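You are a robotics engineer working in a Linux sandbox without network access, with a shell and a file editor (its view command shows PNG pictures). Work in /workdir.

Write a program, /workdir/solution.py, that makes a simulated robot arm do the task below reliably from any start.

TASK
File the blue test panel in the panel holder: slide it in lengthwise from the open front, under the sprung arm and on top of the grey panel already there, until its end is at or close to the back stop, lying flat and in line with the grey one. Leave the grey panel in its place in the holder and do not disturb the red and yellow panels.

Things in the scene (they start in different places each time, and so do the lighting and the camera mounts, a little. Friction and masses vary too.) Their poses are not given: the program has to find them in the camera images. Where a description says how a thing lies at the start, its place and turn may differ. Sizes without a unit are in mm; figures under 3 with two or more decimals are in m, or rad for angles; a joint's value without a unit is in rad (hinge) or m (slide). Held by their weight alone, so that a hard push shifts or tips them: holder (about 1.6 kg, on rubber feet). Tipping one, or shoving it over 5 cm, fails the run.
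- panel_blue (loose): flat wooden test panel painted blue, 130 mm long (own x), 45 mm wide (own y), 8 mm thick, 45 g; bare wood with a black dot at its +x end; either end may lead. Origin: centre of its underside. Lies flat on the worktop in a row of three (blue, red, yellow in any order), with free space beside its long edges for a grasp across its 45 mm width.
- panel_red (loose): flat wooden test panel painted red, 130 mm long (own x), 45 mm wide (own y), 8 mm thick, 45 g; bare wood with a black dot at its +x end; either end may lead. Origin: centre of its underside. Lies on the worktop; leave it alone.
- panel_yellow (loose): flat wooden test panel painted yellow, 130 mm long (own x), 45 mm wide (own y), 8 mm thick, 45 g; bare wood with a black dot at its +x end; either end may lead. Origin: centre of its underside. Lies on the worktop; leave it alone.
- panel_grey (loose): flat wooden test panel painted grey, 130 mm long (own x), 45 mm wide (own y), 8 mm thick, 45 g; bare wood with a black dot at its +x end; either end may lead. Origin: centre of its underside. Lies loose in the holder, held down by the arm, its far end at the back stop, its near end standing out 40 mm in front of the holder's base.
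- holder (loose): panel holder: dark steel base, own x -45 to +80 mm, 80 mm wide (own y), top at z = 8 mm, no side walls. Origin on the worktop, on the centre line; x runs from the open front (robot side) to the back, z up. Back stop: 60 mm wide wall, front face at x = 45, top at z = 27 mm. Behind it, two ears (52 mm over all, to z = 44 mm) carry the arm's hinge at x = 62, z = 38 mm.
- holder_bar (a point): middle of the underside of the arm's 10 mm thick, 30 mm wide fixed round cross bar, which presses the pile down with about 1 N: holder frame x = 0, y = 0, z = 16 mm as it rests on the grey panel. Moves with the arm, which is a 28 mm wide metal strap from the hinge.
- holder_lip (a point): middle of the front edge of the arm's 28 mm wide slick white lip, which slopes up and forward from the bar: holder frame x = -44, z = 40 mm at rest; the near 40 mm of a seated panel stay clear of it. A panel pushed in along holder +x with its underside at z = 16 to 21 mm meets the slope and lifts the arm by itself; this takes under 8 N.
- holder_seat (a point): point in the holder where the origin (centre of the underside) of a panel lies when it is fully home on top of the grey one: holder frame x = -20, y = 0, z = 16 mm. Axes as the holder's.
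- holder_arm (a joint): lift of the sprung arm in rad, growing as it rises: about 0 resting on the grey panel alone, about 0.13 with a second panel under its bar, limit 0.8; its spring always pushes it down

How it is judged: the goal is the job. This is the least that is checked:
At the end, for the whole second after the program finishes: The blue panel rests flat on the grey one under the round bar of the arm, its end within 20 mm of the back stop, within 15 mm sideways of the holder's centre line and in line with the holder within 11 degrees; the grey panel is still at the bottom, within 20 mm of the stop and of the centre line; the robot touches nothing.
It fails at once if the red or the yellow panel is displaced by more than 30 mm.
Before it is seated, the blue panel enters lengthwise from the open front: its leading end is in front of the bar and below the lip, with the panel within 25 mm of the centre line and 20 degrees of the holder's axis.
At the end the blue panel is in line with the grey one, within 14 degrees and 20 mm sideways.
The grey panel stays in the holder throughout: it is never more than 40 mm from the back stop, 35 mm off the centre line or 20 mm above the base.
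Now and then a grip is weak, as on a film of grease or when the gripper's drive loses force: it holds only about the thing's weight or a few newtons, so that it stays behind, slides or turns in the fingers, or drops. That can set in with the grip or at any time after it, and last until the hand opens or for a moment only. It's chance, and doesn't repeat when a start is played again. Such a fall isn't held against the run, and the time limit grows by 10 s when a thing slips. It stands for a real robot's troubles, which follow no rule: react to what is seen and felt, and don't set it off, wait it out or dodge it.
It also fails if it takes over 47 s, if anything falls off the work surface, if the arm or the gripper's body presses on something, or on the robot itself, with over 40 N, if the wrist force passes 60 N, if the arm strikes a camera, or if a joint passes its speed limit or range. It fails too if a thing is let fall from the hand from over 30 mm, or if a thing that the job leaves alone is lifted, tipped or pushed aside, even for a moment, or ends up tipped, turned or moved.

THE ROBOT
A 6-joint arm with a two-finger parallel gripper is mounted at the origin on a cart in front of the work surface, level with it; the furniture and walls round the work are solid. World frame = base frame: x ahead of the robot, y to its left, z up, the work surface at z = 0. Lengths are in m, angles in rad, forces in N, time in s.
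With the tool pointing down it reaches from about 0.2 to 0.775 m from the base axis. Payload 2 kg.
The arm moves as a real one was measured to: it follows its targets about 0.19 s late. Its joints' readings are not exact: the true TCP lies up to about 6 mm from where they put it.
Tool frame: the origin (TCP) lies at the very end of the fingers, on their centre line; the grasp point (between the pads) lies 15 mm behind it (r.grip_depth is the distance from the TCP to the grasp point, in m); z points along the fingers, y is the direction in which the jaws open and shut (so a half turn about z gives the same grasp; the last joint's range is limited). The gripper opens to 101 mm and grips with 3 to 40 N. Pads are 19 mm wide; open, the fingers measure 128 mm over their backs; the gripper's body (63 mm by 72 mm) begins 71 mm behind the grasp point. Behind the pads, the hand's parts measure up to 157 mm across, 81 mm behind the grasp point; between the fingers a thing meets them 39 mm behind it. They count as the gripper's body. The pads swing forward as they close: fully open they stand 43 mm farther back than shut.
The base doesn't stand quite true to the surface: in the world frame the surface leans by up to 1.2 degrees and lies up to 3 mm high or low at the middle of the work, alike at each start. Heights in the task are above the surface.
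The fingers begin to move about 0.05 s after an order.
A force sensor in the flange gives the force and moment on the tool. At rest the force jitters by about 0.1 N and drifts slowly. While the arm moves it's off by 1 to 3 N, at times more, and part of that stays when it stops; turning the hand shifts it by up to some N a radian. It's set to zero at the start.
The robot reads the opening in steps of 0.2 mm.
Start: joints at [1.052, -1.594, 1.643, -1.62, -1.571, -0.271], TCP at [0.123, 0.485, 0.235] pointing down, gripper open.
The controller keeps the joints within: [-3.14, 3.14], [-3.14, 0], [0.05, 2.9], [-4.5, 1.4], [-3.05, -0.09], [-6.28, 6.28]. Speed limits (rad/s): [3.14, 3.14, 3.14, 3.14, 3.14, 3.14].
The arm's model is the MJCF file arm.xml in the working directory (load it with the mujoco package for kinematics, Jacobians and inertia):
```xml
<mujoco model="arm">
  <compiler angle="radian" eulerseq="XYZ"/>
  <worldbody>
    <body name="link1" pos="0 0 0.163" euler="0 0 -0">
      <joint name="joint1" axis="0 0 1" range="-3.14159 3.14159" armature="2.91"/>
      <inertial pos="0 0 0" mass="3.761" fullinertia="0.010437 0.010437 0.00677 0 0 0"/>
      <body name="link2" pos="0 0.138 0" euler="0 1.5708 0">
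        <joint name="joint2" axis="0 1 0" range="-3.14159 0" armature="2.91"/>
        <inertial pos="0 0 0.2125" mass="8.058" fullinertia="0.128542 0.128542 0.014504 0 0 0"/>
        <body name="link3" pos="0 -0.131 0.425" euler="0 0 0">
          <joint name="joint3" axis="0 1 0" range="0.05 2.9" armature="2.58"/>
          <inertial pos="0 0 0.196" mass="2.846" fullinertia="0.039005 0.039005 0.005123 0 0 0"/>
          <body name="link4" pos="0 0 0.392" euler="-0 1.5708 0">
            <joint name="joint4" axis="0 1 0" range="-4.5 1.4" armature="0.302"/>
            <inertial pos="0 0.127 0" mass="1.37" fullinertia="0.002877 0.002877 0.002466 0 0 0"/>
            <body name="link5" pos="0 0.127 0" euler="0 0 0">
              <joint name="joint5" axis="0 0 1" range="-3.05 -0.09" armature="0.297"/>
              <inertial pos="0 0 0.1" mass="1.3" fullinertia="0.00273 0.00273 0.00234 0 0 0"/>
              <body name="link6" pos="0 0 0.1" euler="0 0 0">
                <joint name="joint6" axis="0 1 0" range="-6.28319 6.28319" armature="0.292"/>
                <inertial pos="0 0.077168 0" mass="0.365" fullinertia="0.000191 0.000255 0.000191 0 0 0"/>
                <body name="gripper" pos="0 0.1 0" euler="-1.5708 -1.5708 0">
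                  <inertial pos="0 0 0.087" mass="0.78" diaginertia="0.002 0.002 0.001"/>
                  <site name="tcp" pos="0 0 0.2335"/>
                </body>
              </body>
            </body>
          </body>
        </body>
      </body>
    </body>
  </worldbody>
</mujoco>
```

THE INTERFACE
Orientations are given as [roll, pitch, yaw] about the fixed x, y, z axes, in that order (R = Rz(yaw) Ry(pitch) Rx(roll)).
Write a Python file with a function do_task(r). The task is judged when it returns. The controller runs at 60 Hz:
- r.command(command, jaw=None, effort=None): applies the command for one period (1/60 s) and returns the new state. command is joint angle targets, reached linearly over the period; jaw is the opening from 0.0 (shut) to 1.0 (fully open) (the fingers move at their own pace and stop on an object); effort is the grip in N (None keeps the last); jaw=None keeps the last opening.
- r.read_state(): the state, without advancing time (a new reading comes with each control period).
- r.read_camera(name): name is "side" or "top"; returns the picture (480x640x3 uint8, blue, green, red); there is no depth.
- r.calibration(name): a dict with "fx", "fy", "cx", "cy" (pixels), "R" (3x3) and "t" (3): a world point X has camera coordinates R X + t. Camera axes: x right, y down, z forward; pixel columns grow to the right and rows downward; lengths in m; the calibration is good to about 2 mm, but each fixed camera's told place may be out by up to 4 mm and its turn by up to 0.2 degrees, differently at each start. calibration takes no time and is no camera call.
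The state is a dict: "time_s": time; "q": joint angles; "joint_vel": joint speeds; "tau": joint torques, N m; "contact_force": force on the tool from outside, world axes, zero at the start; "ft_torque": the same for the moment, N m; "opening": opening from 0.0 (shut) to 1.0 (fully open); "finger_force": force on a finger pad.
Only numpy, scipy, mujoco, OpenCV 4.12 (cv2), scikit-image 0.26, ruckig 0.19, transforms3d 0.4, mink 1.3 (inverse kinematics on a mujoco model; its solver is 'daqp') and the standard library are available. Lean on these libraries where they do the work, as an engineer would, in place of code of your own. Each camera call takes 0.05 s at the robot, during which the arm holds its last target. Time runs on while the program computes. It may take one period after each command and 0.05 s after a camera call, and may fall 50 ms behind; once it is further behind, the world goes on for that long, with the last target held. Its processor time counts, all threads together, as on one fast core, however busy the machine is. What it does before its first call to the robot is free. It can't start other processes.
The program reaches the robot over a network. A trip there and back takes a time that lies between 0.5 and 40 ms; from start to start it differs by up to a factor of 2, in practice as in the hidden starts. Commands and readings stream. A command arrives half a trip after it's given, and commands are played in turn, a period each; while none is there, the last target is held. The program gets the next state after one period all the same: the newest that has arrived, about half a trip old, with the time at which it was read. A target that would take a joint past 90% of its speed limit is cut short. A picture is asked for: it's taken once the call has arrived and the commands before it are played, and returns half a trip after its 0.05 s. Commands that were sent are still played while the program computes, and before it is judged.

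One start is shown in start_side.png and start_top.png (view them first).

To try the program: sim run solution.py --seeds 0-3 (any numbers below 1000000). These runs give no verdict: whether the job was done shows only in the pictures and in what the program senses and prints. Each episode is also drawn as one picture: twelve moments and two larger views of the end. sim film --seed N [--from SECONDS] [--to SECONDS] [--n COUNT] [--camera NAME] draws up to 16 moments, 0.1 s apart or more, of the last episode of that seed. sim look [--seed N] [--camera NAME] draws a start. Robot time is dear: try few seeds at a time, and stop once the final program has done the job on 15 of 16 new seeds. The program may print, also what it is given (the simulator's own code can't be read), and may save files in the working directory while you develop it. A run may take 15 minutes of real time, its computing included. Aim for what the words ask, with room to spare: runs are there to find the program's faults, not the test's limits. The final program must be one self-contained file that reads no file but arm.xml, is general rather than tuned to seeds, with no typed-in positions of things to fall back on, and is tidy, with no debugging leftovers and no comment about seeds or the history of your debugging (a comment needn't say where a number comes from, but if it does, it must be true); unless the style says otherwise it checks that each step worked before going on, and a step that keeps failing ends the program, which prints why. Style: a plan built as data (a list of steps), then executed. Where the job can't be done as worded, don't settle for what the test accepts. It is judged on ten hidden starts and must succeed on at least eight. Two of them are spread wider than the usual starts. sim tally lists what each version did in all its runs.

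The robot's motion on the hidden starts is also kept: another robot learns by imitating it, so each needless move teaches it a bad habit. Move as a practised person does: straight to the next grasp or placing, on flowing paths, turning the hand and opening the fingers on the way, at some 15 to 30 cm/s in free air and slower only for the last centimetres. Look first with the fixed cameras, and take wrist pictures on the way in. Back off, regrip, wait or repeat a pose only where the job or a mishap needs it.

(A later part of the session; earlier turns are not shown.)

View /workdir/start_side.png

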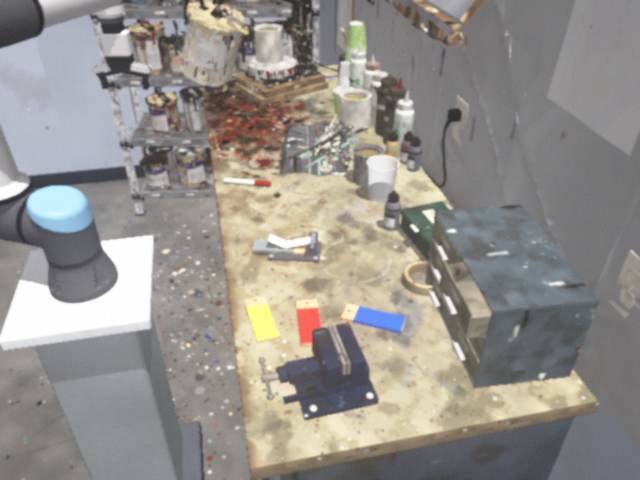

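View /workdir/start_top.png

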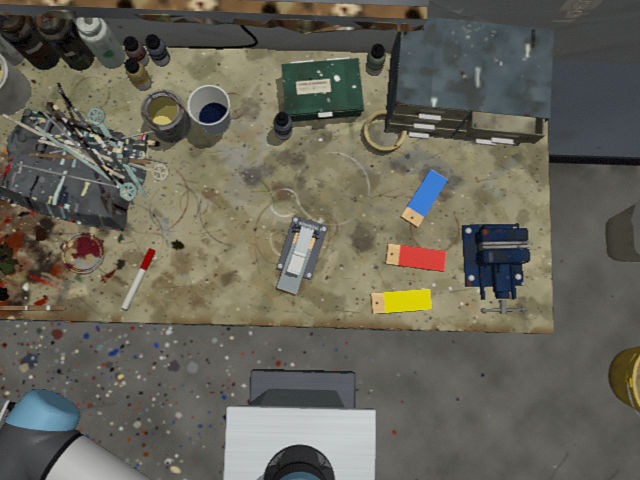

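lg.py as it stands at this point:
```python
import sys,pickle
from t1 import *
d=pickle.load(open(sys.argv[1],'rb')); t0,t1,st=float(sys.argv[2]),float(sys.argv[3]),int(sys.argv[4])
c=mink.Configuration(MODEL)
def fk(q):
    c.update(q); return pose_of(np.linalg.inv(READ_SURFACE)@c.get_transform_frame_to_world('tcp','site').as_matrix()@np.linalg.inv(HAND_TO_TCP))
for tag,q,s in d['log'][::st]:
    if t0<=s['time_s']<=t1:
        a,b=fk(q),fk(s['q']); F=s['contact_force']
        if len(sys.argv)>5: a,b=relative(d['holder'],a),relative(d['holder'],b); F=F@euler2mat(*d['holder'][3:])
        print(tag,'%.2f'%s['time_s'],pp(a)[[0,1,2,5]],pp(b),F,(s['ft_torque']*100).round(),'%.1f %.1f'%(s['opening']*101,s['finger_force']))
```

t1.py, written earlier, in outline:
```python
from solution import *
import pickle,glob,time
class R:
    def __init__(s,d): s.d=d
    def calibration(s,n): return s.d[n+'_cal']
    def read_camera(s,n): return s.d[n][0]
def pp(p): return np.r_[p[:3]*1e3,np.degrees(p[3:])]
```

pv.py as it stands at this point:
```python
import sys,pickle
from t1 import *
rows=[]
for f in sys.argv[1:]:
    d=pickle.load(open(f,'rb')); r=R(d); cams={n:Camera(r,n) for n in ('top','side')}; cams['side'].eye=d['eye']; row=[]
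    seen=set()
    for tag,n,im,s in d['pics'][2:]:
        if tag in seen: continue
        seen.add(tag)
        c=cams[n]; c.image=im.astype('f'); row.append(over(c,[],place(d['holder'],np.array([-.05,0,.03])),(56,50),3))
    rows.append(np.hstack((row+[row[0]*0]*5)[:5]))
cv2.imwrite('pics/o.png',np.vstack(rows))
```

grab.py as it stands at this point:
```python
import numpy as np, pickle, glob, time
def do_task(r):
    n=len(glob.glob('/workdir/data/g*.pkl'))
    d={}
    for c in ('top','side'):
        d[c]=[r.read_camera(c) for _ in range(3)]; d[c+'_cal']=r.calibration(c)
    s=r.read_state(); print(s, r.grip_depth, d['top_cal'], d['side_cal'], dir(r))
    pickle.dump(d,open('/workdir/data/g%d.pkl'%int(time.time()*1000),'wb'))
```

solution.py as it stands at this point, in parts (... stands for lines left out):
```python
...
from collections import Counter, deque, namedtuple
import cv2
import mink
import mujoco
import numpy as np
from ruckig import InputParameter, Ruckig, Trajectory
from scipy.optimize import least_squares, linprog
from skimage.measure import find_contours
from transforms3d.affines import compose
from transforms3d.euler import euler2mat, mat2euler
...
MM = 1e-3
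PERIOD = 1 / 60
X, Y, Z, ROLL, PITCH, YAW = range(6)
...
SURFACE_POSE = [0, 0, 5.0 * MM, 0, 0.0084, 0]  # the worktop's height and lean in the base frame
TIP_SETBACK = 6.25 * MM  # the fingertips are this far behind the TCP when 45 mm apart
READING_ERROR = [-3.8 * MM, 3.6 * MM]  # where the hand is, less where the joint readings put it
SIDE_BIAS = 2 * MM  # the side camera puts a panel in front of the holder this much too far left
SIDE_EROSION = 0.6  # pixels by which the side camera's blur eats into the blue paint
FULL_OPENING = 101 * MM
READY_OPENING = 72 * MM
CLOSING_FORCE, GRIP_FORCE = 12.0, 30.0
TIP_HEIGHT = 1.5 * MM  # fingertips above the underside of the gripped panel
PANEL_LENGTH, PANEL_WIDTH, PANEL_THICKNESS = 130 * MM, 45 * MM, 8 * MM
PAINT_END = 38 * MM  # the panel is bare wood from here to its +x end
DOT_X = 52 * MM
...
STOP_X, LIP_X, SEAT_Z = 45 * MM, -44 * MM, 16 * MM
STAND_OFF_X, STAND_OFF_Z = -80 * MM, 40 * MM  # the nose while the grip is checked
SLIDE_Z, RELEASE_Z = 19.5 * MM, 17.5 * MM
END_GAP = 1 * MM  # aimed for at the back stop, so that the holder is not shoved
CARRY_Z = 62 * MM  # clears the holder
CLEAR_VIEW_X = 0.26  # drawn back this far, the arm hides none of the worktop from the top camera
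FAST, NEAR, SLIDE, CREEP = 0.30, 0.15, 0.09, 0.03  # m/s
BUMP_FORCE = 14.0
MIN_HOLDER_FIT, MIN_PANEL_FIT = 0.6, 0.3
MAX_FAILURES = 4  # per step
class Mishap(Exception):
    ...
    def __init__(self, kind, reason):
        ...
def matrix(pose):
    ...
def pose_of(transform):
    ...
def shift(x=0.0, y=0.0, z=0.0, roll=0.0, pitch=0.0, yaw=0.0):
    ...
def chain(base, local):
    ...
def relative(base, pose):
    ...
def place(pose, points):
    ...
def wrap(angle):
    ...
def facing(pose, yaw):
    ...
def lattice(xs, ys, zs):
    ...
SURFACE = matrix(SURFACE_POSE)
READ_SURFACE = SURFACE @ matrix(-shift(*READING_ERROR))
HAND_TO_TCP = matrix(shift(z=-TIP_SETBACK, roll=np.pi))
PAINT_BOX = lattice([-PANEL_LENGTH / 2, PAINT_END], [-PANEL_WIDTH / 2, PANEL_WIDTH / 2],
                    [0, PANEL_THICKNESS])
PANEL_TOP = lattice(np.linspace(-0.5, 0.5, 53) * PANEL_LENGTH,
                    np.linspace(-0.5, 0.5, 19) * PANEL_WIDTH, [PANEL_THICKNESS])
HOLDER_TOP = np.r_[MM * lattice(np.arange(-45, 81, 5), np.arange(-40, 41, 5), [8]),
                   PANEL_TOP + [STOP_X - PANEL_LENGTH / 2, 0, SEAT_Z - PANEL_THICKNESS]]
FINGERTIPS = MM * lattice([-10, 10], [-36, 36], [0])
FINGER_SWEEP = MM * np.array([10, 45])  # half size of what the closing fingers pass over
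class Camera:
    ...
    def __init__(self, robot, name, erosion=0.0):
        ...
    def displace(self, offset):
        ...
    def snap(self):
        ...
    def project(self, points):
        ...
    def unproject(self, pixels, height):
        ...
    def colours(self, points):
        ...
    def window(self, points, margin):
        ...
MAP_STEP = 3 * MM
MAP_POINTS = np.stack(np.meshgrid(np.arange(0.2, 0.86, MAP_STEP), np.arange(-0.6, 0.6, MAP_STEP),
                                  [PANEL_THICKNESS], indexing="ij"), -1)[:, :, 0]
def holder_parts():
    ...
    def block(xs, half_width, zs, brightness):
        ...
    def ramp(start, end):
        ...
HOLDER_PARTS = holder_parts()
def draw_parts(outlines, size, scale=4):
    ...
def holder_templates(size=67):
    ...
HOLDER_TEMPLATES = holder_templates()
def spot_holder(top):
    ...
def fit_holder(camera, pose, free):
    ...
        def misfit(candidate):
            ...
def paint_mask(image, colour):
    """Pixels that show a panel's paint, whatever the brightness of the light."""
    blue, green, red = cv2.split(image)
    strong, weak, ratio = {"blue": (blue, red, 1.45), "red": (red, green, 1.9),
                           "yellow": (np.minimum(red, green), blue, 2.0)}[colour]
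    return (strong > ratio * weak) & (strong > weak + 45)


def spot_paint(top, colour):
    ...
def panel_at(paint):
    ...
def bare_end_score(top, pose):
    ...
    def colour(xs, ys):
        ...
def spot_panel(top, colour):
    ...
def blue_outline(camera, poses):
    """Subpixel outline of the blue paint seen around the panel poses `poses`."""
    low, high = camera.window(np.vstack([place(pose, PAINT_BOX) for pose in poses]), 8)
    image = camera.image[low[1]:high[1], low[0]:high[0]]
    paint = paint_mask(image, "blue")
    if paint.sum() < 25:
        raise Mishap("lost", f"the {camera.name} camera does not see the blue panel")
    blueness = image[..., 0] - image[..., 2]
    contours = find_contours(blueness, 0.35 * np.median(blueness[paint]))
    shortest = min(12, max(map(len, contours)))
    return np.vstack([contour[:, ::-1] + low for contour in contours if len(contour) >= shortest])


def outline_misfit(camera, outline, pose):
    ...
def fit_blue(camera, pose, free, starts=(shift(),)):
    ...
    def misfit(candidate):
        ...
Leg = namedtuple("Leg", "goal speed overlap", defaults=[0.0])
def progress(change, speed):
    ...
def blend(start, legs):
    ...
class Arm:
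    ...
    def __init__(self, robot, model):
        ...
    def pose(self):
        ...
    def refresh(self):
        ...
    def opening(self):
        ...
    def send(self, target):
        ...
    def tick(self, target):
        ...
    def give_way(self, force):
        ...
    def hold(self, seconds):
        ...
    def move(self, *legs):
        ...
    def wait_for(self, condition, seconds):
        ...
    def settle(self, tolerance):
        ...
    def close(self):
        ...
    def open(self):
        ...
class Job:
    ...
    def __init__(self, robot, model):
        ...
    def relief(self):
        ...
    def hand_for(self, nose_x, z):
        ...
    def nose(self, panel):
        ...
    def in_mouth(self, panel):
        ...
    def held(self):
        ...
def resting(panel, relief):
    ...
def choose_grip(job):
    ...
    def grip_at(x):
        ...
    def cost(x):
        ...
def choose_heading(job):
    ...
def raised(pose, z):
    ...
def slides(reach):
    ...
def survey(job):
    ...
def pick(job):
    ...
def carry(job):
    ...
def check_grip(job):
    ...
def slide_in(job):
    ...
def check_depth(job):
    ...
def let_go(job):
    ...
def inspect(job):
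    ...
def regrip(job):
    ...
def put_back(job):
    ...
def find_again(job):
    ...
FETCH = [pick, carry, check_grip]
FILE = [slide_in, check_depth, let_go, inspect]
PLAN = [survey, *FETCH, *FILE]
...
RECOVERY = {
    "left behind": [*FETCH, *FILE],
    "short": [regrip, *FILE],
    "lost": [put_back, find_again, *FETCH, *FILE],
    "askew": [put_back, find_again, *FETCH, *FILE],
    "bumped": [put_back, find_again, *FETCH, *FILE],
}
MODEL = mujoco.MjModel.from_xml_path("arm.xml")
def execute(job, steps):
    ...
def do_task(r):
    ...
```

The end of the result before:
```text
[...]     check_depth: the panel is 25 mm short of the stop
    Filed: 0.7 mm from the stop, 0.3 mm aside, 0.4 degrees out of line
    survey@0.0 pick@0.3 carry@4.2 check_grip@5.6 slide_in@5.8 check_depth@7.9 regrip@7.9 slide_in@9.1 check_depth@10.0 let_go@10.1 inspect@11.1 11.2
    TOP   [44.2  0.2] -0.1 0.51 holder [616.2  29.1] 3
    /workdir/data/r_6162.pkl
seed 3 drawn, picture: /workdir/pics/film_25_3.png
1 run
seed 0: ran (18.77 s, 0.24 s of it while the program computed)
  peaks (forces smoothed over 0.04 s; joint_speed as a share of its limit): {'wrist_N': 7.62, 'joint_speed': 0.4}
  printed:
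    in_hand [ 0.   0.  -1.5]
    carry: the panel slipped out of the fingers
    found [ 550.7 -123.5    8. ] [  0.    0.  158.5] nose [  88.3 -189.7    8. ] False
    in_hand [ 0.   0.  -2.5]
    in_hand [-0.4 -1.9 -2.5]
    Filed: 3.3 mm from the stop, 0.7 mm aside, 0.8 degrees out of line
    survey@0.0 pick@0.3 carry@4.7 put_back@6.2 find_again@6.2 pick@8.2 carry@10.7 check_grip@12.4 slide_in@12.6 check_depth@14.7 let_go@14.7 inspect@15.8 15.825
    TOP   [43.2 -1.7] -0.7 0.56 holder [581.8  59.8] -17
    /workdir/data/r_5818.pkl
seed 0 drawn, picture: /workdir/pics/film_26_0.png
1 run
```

```bash
cd /workdir; python lg.py data/r_6027.pkl 7.9 13.5 7 h | cut -c1-190; sed -i 's/if tag in seen: continue/pass/' pv.py; python pv.py data/r_6027.pkl data/r_6162.pkl data/r_5818.pkl
```

View /workdir/pics/o.png

View /workdir/pics/film_26_0.png

```text
slide_in 8.00 [-20.9  -2.6  19.  180. ] [-22.3  -2.7  19.2   0.   -0.  180. ] [-1.7  1.3  0.4] [-16.  16.   2.] 45.5 0.3
regrip 8.18 [-20.9  -2.6  19.  180. ] [-21.2  -2.7  19.    0.   -0.  180. ] [-1.5  1.8  0.4] [-5. -3.  3.] 46.7 0.0
regrip 8.30 [ -21.    -2.6   19.  -180. ] [ -21.    -2.6   19.     0.    -0.  -180. ] [-1.9  2.2  0.5] [-3. -1.  3.] 61.3 0.0
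regrip 8.42 [ -24.    -2.6   19.  -180. ] [ -21.    -2.6   19.    -0.     0.  -180. ] [-1.5  2.1  0.1] [-3. -4.  3.] 71.8 0.0
regrip 8.53 [ -35.    -2.6   18.9 -180. ] [-22.7  -2.6  18.9   0.    0.  180. ] [-0.9  2.2  0.1] [-5. -9.  3.] 72.1 0.0
regrip 8.65 [ -51.4   -2.6   18.7 -180. ] [-29.4  -2.6  18.9  -0.    0.  180. ] [-0.   1.8  0.1] [ -5. -10.   1.] 72.1 0.0
regrip 8.77 [ -66.8   -2.6   18.6 -180. ] [-41.8  -2.6  18.8   0.   -0.  180. ] [-0.9  1.8 -0.5] [-4. -5.  2.] 72.1 0.0
regrip 8.88 [ -75.2   -2.6   18.5 -180. ] [ -56.4   -2.5   18.8    0.    -0.  -180. ] [-1.3  2.  -0.5] [-2.  2.  1.] 72.1 0.0
regrip 9.00 [ -76.6   -2.6   18.5 -180. ] [ -67.9   -2.5   18.7   -0.    -0.  -180. ] [-2.   1.8  0.1] [-1.  6.  2.] 72.1 0.0
regrip 9.12 [ -76.6   -2.6   18.5 -180. ] [ -73.7   -2.6   18.6    0.     0.  -180. ] [-1.2  2.1  0.5] [-2.  2.  1.] 72.1 0.0
regrip 9.23 [ -76.6   -2.6   18.5 -180. ] [ -75.7   -2.6   18.6   -0.     0.  -180. ] [-0.9  1.9 -0.6] [-3. -1.  2.] 67.1 0.0
regrip 9.35 [ -76.6   -2.6   18.5 -180. ] [ -76.3   -2.6   18.5    0.     0.  -180. ] [-0.7  2.1 -0.3] [-2. -3.  1.] 52.2 0.0
regrip 9.47 [ -76.6   -2.6   18.5 -180. ] [-76.5  -2.6  18.6  -0.    0.  180. ] [-1.5  1.8  1.7] [2. 9. 2.] 44.3 15.3
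slide_in 9.58 [ -76.3   -2.6   18.5 -180. ] [ -76.5   -2.6   18.7   -0.     0.  -180. ] [-2.   1.6  3.1] [ 0. 25.  2.] 43.6 33.3
slide_in 9.70 [ -71.5   -2.6   18.8 -180. ] [ -76.4   -2.6   18.6   -0.     0.  -180. ] [-1.7  2.1  0.4] [11. 12.  5.] 44.8 4.9
slide_in 9.82 [ -61.7   -2.6   19.3 -180. ] [ -73.8   -2.6   18.6   -0.    -0.  -180. ] [-2.4  1.8 -0.6] [ 3. 14.  5.] 45.0 4.1
slide_in 9.93 [ -51.2   -2.6   19.9 -180. ] [ -67.1   -2.6   19.     0.    -0.  -180. ] [-2.2  1.4 -0.2] [-4. 13.  3.] 45.0 3.9
slide_in 10.05 [ -40.7   -2.6   20.4 -180. ] [ -57.9   -2.6   19.6    0.    -0.  -180. ] [-1.8  1.7  0.4] [-14.  12.   2.] 45.0 3.8
slide_in 10.17 [ -32.    -2.6   20.8 -180. ] [ -47.8   -2.7   20.1    0.    -0.  -180. ] [-1.7  1.2  0.1] [-23.  14.   2.] 44.8 3.9
slide_in 10.28 [ -26.7   -2.6   20.3 -180. ] [-38.4  -2.6  20.5   0.   -0.  180. ] [-1.7  1.3  0. ] [-25.  11.   3.] 44.8 4.0
slide_in 10.40 [ -23.3   -2.6   19.5 -180. ] [-31.2  -2.7  20.4   0.   -0.  180. ] [-2.2  1.2  0.1] [-24.  11.   3.] 44.8 4.1
slide_in 10.52 [ -21.1   -2.6   19.  -180. ] [-26.4  -2.7  19.9   0.   -0.  180. ] [-1.9  1.5  0.1] [-23.  14.   3.] 44.8 4.3
slide_in 10.63 [-21.   -2.6  19.  180. ] [-23.1  -2.7  19.3   0.   -0.  180. ] [-1.7  1.3 -0.6] [-25.  13.   2.] 44.8 4.4
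regrip 10.82 [-21.   -2.6  19.  180. ] [-21.4  -2.7  19.    0.   -0.  180. ] [-3.9  0.8  8.2] [-15. 100.   3.] 44.5 12.5
regrip 10.93 [-21.   -2.6  19.  180. ] [-21.1  -2.6  19.   -0.   -0.  180. ] [-1.5  1.7 -0. ] [-3. -2.  2.] 53.6 0.0
regrip 11.05 [ -22.1   -2.6   19.  -180. ] [-21.   -2.6  19.   -0.   -0.  180. ] [-1.3  1.7  0.1] [-3. -2.  3.] 68.5 0.0
regrip 11.17 [ -29.4   -2.6   18.9 -180. ] [-21.6  -2.6  19.    0.    0.  180. ] [-1.2  1.9 -0. ] [-4. -7.  2.] 72.1 0.0
regrip 11.28 [ -44.2   -2.6   18.8 -180. ] [-25.8  -2.6  18.9   0.    0.  180. ] [-1.1  2.4  0.8] [ -5. -11.   2.] 72.1 0.0
regrip 11.40 [ -60.9   -2.6   18.6 -180. ] [-36.   -2.6  18.9  -0.   -0.  180. ] [-0.6  1.9  0.3] [-5. -8.  2.] 72.1 0.0
regrip 11.52 [ -72.9   -2.6   18.5 -180. ] [-50.3  -2.6  18.8   0.   -0.  180. ] [-0.8  2.2 -0.7] [-3. -1.  1.] 72.1 0.0
regrip 11.63 [ -76.8   -2.6   18.5 -180. ] [ -63.8   -2.5   18.7   -0.    -0.  -180. ] [-1.6  2.2 -0.5] [-1.  6.  2.] 72.1 0.0
regrip 11.75 [ -76.9   -2.6   18.5 -180. ] [ -72.1   -2.5   18.7   -0.    -0.  -180. ] [-0.9  2.4  0.4] [-1.  5.  1.] 72.1 0.0
regrip 11.87 [ -76.9   -2.6   18.5 -180. ] [ -75.4   -2.5   18.6   -0.     0.  -180. ] [-0.8  2.1  0.1] [-2.  0.  2.] 72.1 0.0
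regrip 11.98 [ -76.9   -2.6   18.5 -180. ] [ -76.5   -2.6   18.5    0.     0.  -180. ] [-0.9  2.1  0.1] [-3. -2.  2.] 58.4 0.0
regrip 12.10 [ -76.9   -2.6   18.5 -180. ] [ -76.8   -2.6   18.5   -0.    -0.  -180. ] [-2.5  2.9  0.7] [28. 38.  0.] 44.3 15.7
slide_in 12.22 [-76.9  -2.6  18.5 180. ] [ -76.9   -2.6   18.6   -0.     0.  -180. ] [-1.7  1.9  3. ] [-1. 20.  2.] 43.6 33.7
slide_in 12.33 [ -74.7   -2.6   18.6 -180. ] [ -76.8   -2.6   18.7   -0.     0.  -180. ] [-2.1  2.   2.8] [ 4. 39.  1.] 43.6 33.1
slide_in 12.45 [ -66.4   -2.6   19.1 -180. ] [ -75.8   -2.6   18.7   -0.    -0.  -180. ] [-4.3  2.   3.8] [19. 92.  2.] 43.6 33.2
slide_in 12.57 [ -56.    -2.6   19.6 -180. ] [ -70.9   -2.5   18.9   -0.    -0.  -180. ] [-5.   1.8  2.6] [ 25. 105.   3.] 43.6 33.1
slide_in 12.68 [ -45.5   -2.6   20.2 -180. ] [ -62.5   -2.5   19.3    0.    -0.  -180. ] [-2.6  1.9 -0.6] [ 4. 27.  3.] 43.6 32.8
slide_in 12.80 [ -35.5   -2.6   20.7 -180. ] [ -52.7   -2.6   19.7    0.    -0.  -180. ] [-2.3  2.2 -2.2] [ 4. 22.  3.] 43.6 32.7
slide_in 12.92 [ -28.6   -2.6   20.6 -180. ] [ -42.7   -2.6   20.1    0.    -0.  -180. ] [-2.5  1.8 -2.3] [ 2. 18.  3.] 43.6 32.6
slide_in 13.03 [ -24.7   -2.6   19.8 -180. ] [ -34.3   -2.6   20.2    0.    -0.  -180. ] [-1.8  2.3 -3. ] [-0. 13.  2.] 43.6 32.6
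slide_in 13.15 [ -21.6   -2.6   19.1 -180. ] [-28.5  -2.6  19.9   0.   -0.  180. ] [-1.8  1.9 -2.1] [ 1. 13.  3.] 43.6 32.6
slide_in 13.27 [-21.   -2.6  19.  180. ] [ -24.5   -2.6   19.3    0.    -0.  -180. ] [-2.6  2.4 -0.4] [ 2. 27.  3.] 43.6 32.8
slide_in 13.38 [-21.   -2.6  19.  180. ] [ -22.2   -2.6   19.2   -0.    -0.  -180. ] [-3.3  1.4  2.9] [ 9. 56.  3.] 43.6 33.1
```

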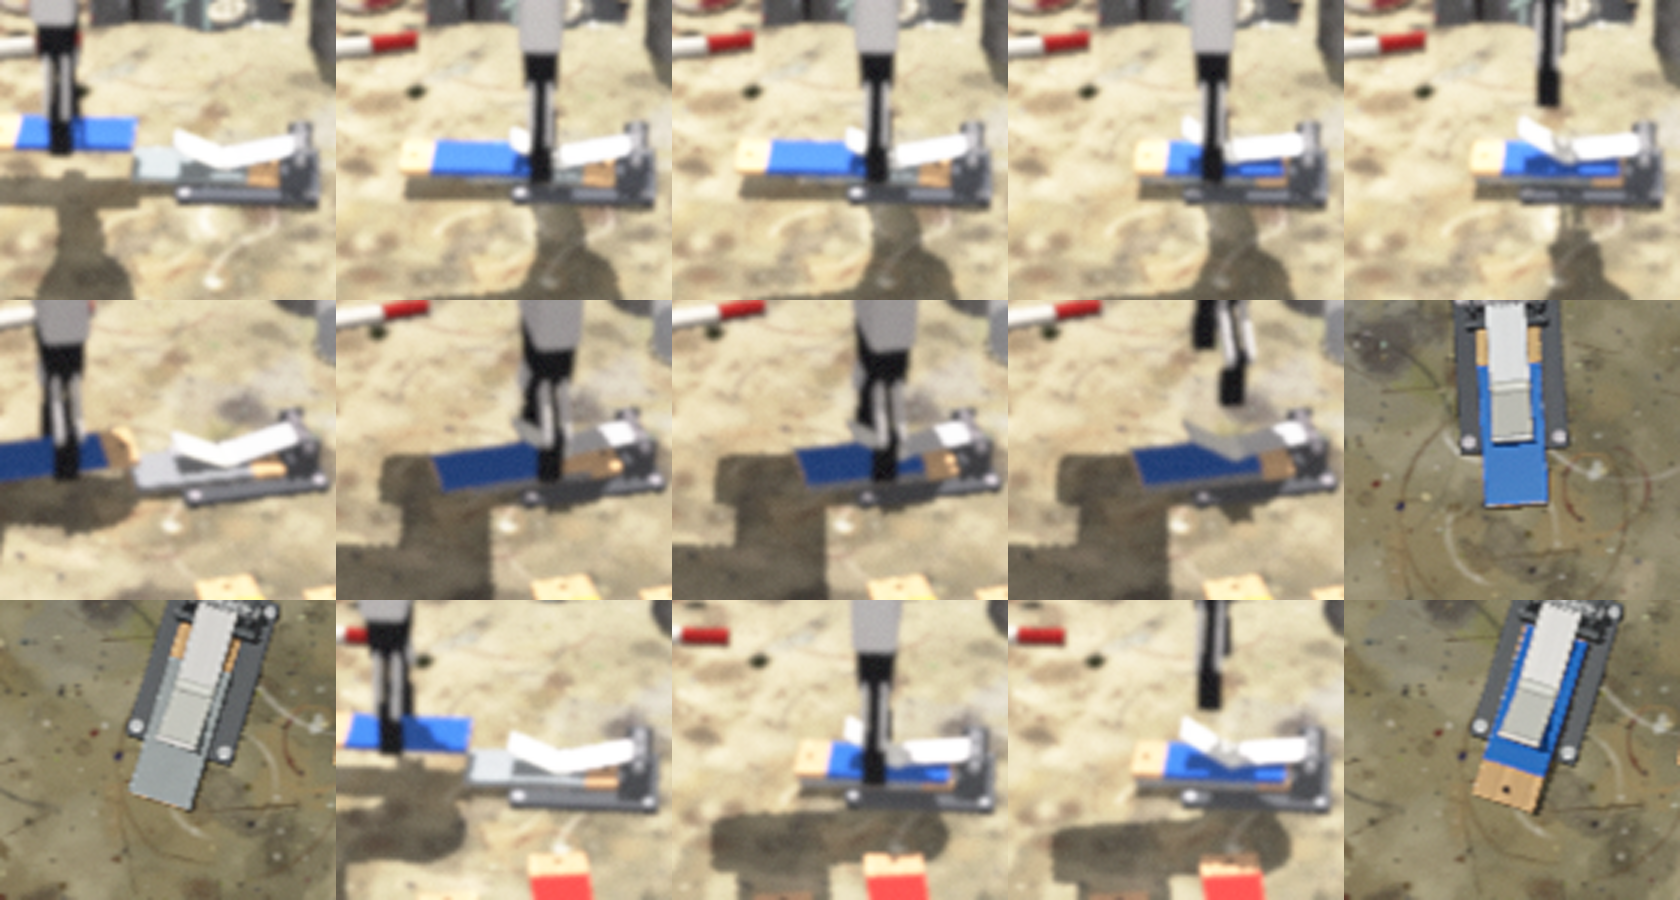

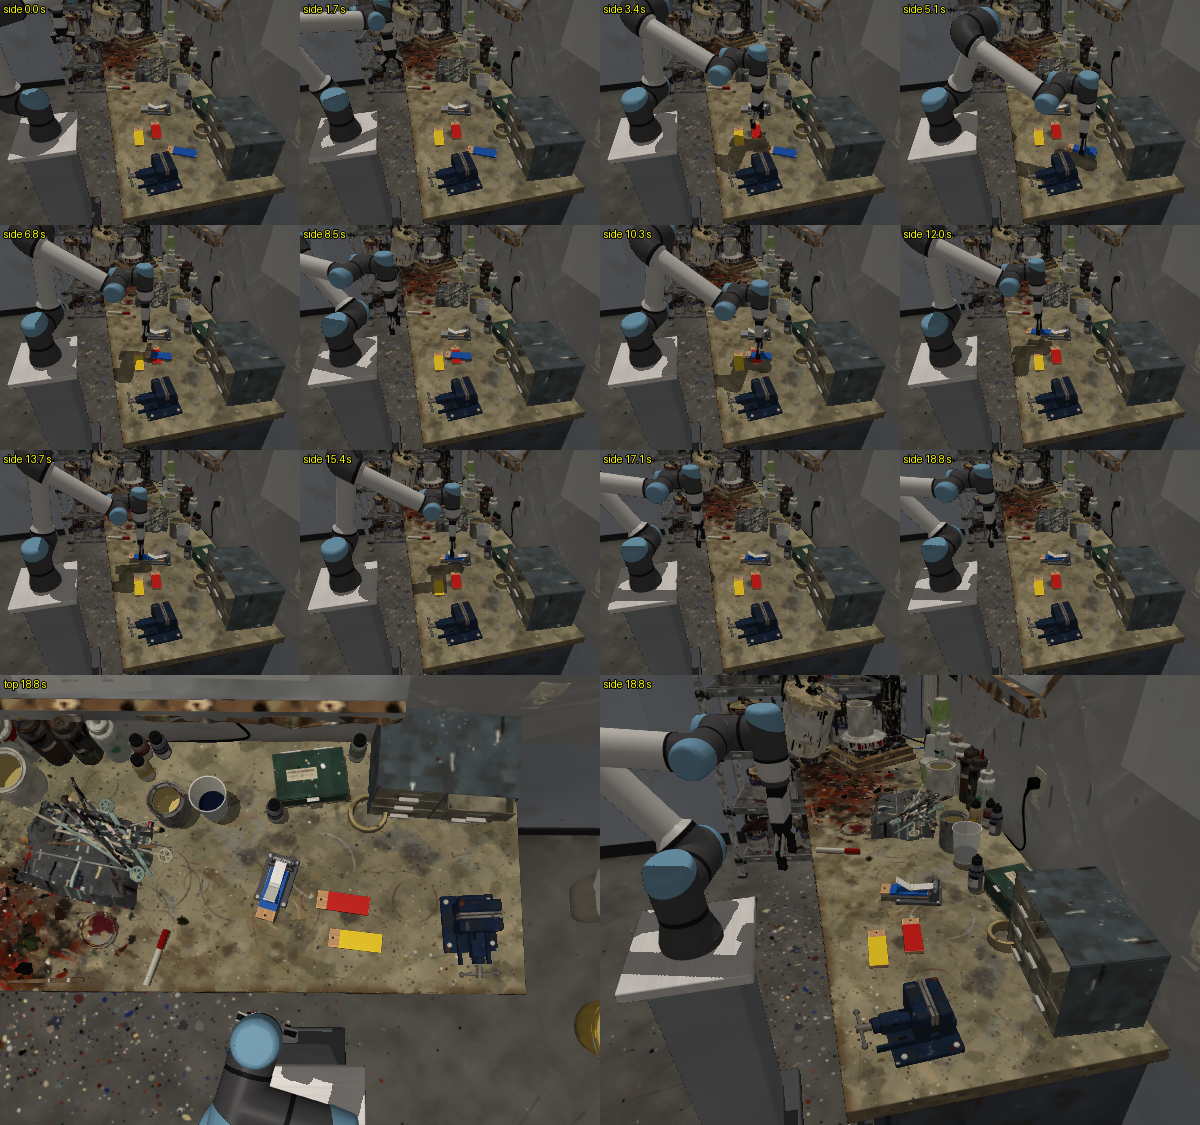

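```bash
cd /workdir; python - <<'E'
s=open('solution.py').read()
s=s.replace("(strong > weak + 45)","(strong > weak + 38)")
s=s.replace("    contours = find_contours(blueness, 0.35 * np.median(blueness[paint]))","    level = min(0.35 * np.median(blueness[paint]), 45)  # low enough for paint in shadow\n    contours = find_contours(blueness, level)")
open('solution.py','w').write(s)
E
cat > t3.py <<'E'
from t1 import *
rng=np.random.default_rng(0)
for f in sorted(glob.glob('data/g*.pkl')):
    r=R(pickle.load(open(f,'rb'))); top,side=Camera(r,'top'),Camera(r,'side',.6); top.snap(); side.snap(); T,S_=top.image,side.image; R0,e0=top.rotation,top.eye
    h0,_=fit_holder(top,spot_holder(top),[X,Y,YAW]); s0,_=fit_holder(side,h0,[X,Y]); P0=[spot_panel(top,c) for c in('blue','red','yellow')]
    worst=np.zeros(6); mq=1
    for k in range(10):
        g=(rng.uniform(.6,1.3)*rng.uniform(.88,1.12,3)).astype('f'); top.image=np.clip(T*g,0,255); side.image=np.clip(S_*g,0,255)
        a=rng.uniform(-.6,.6); Q=euler2mat(0,0,a); c=np.array([.53,-.03,0]); top.rotation=R0@Q.T; top.eye=Q@(e0-c)+c
        back=lambda p: np.r_[Q.T@(p[:3]-c)+c,0,0,p[5]-a]
        h,q=fit_holder(top,spot_holder(top),[X,Y,YAW]); h=back(h)
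        sx,qs=fit_holder(side,s0+shift(rng.uniform(-.01,.01),rng.uniform(-.02,.02)),[X,Y]); mq=min(mq,q,qs)
        P=[spot_panel(top,c) for c in('blue','red','yellow')]
        e=[np.linalg.norm((h-h0)[:2])*1e3,abs(np.degrees(h[5]-h0[5])),np.linalg.norm((sx-s0)[:2])*1e3]+[99 if p is None else np.linalg.norm((back(p)-p0)[:2])*1e3 for p,p0 in zip(P,P0)]
        if max(e)>6: print('   ',g.round(2).tolist(),a,np.array(e))
        worst=np.maximum(worst,e)
    print(worst,round(mq,2))
E
python t3.py
cat > f_tilt.py <<'E'
def fault(job):
    n=[0]
    def hook(s,j,e):
        if n[0] or (s.tag=='slide_in' and job.nose(job.held())[X]>-.060): n[0]+=1
        return (52/101,e) if 0<n[0]<16 else (j,e)
    return hook
E
cat > f_askew.py <<'E'
_cg=choose_grip; _n=[0]
def choose_grip(job):
    _n[0]+=1; g=_cg(job)
    return chain(g,shift(x=.04)) if _n[0]==1 else g
def fault(job):
    n=[0]
    def hook(s,j,e):
        if n[0] or (s.tag=='carry' and job.nose(job.held())[Y]>-.12): n[0]+=1
        return (44.95/101,3) if 0<n[0]<10 else (j,e)
    return hook
E
for p in tilt:5 askew:7; do cat solution.py devtail.py f_${p%:*}.py > dev_${p%:*}.py; sim run dev_${p%:*}.py --seeds ${p#*:}; done
```

```text
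    [1.1200000047683716, 1.2300000190734863, 1.190000057220459] -0.5967137997958223 [ 0.6  0.  26.   0.9  0.1  0.4]
    [1.0199999809265137, 1.2100000381469727, 1.1200000047683716] -0.24034573135513826 [ 0.3  0.1 13.4  0.9  0.1  0.4]
    [0.7200000286102295, 0.7099999785423279, 0.7099999785423279] -0.13958693488573987 [ 0.4  0.  31.3  1.   0.2  0.2]
    [0.9800000190734863, 0.9900000095367432, 1.1100000143051147] -0.3274108877599443 [ 0.7  0.  10.6  0.9  0.2  0.6]
    [1.2599999904632568, 1.1100000143051147, 1.2899999618530273] -0.5297183582337668 [0.5 0.1 6.8 0.9 0.3 0.6]
[ 0.9  0.1 31.3  1.   0.3  0.6] 0.42
    [1.1299999952316284, 1.3899999856948853, 1.4299999475479126] 0.5486522155331562 [ 0.4  0.3 12.3  0.5  0.5  0.5]
[ 0.7  0.6 12.3  1.2  0.7  0.7] 0.45
    [1.0099999904632568, 1.0700000524520874, 0.8999999761581421] -0.11218759590224803 [ 0.5  0.2 23.4  0.5  0.2  0.4]
    [1.2200000286102295, 1.1699999570846558, 1.3600000143051147] -0.22086774555875976 [0.6 0.2 8.7 0.6 0.2 0.2]
[ 1.   0.2 23.4  0.8  0.4  0.5] 0.49
    [1.0199999809265137, 0.9900000095367432, 1.0199999809265137] -0.44711638914131235 [ 0.9  0.2 12.5  0.3  0.1  0.5]
    [0.8899999856948853, 0.9599999785423279, 0.8600000143051147] 0.29325687161687886 [ 0.2  0.  11.6  0.5  0.1  0.3]
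    [1.1799999475479126, 1.2200000286102295, 1.1799999475479126] -0.09107221746718452 [ 0.3  0.3 30.4  0.2  0.3  0. ]
[ 1.2  0.6 30.4  0.7  0.4  1. ] 0.53
    [1.0800000429153442, 0.9399999976158142, 0.9900000095367432] 0.08925365771751825 [ 0.3  0.1 10.2  0.8  0.1  1.1]
[ 0.9  0.2 10.2  0.8  0.4  1.4] 0.69
    [0.8100000023841858, 0.9700000286102295, 0.7900000214576721] -0.5941207020137093 [ 1.1  0.  11.4  0.3  0.1  0.1]
    [0.8500000238418579, 0.7200000286102295, 0.800000011920929] 0.5500912022152703 [ 0.8  0.  11.4  0.3  0.2  0.3]
[ 1.1  0.1 11.4  1.1  0.6  0.7] 0.62
    [1.100000023841858, 0.9700000286102295, 0.9100000262260437] 0.45231947199481304 [ 0.2  0.  15.1  0.1  0.2  0.9]
[ 0.6  0.3 15.1  0.8  1.1  0.9] 0.53
    [1.25, 1.100000023841858, 1.149999976158142] 0.11324952301531066 [0.2 0.2 6.8 0.3 0.2 0.4]
[0.7 0.5 6.8 0.5 0.3 0.8] 0.7
seed 5: stopped at 19.82 s: the program stopped with an error, or used up its computing time (19.82 s, 0.21 s of it while the program computed)
  peaks (forces smoothed over 0.04 s; joint_speed as a share of its limit): {'wrist_N': 40.1, 'joint_speed': 0.39}
  printed:
    Traceback (most recent call last):
      File "/workdir/dev_tilt.py", line 789, in do_task
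        evaluate(job,spy)
        ~~~~~~~~^^^^^^^^^
      File "/workdir/dev_tilt.py", line 768, in evaluate
        p,fit=fit_blue(job.top,seat,[X,Y,YAW],[shift(x=x) for x in np.arange(-20,21,4)*MM]); f=job.nose(p)
              ~~~~~~~~^^^^^^^^^^^^^^^^^^^^^^^^^^^^^^^^^^^^^^^^^^^^^^^^^^^^^^^^^^^^^^^^^^^^^
      File "/workdir/dev_tilt.py", line 345, in fit_blue
        outline = blue_outline(camera, guesses)
      File "/workdir/dev_tilt.py", line 315, in blue_outline
        raise Mishap("lost", f"the {camera.name} camera does not see the blue panel")
    program.Mishap: the top camera does not see the blue panel
    in_hand [ 0.   0.  -1.5]
    in_hand [-4.3 -1.3 -1.5]
    slide_in: felt a force of [-7.  1. 13.] N
    find_again: felt a force of [-8.  0. 16.] N
    found [478.5 122.7  15.8] [  0.3 -13.6  -9. ] nose [-22.5  -1.3  31.1] False
    in_hand [ 0.   0.  -2.5]
    check_grip: the panel has moved in the fingers
    put_back: felt a force of [-8.  1. 18.] N
    put_back: felt a force of [-7.  0. 18.] N
    put_back: felt a force of [-12.   0.  24.] N
    put_back: felt a force of [-11.   0.  22.] N
    Giving up: put_back failed 4 times
    survey@0.0 pick@0.3 carry@4.4 check_grip@6.5 slide_in@6.6 put_back@8.5 find_again@8.5 put_back@8.8 find_again@8.8 pick@10.8 carry@12.9 check_grip@14.0 put_back@14.1 put_back@15.9 put_back@16.2 put_back@18.0 18.3167
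    /workdir/data/r_5633.pkl
seed 5 drawn, picture: /workdir/pics/film_27_5.png
1 run
seed 7: ran (25.68 s, 0.3 s of it while the program computed)
  peaks (forces smoothed over 0.04 s; joint_speed as a share of its limit): {'wrist_N': 9.78, 'joint_speed': 0.41}
  printed:
    in_hand [-40.    0.   -1.5]
    check_grip: the panel has moved in the fingers
    found [ 430.9 -198.2    0. ] [ 0.  0. -5.] nose [  43.9 -294.4    0. ] False
    in_hand [ 0.   0.  -1.5]
    carry: the panel slipped out of the fingers
    in_hand [ 0.   0.  -1.5]
    in_hand [-0.9  0.2 -1.5]
    Filed: 2.5 mm from the stop, 2.0 mm aside, 1.8 degrees out of line
    survey@0.0 pick@0.3 carry@4.4 check_grip@7.3 put_back@7.5 find_again@11.0 pick@13.4 carry@15.7 pick@16.4 carry@17.5 check_grip@19.5 slide_in@19.6 check_depth@21.7 let_go@21.8 inspect@22.8 22.8833
    TOP   [41.4  0.4] 0.1 0.6 holder [501.9  93.7] -10
    /workdir/data/r_5018.pkl
seed 7 drawn, picture: /workdir/pics/film_28_7.png
1 run
```

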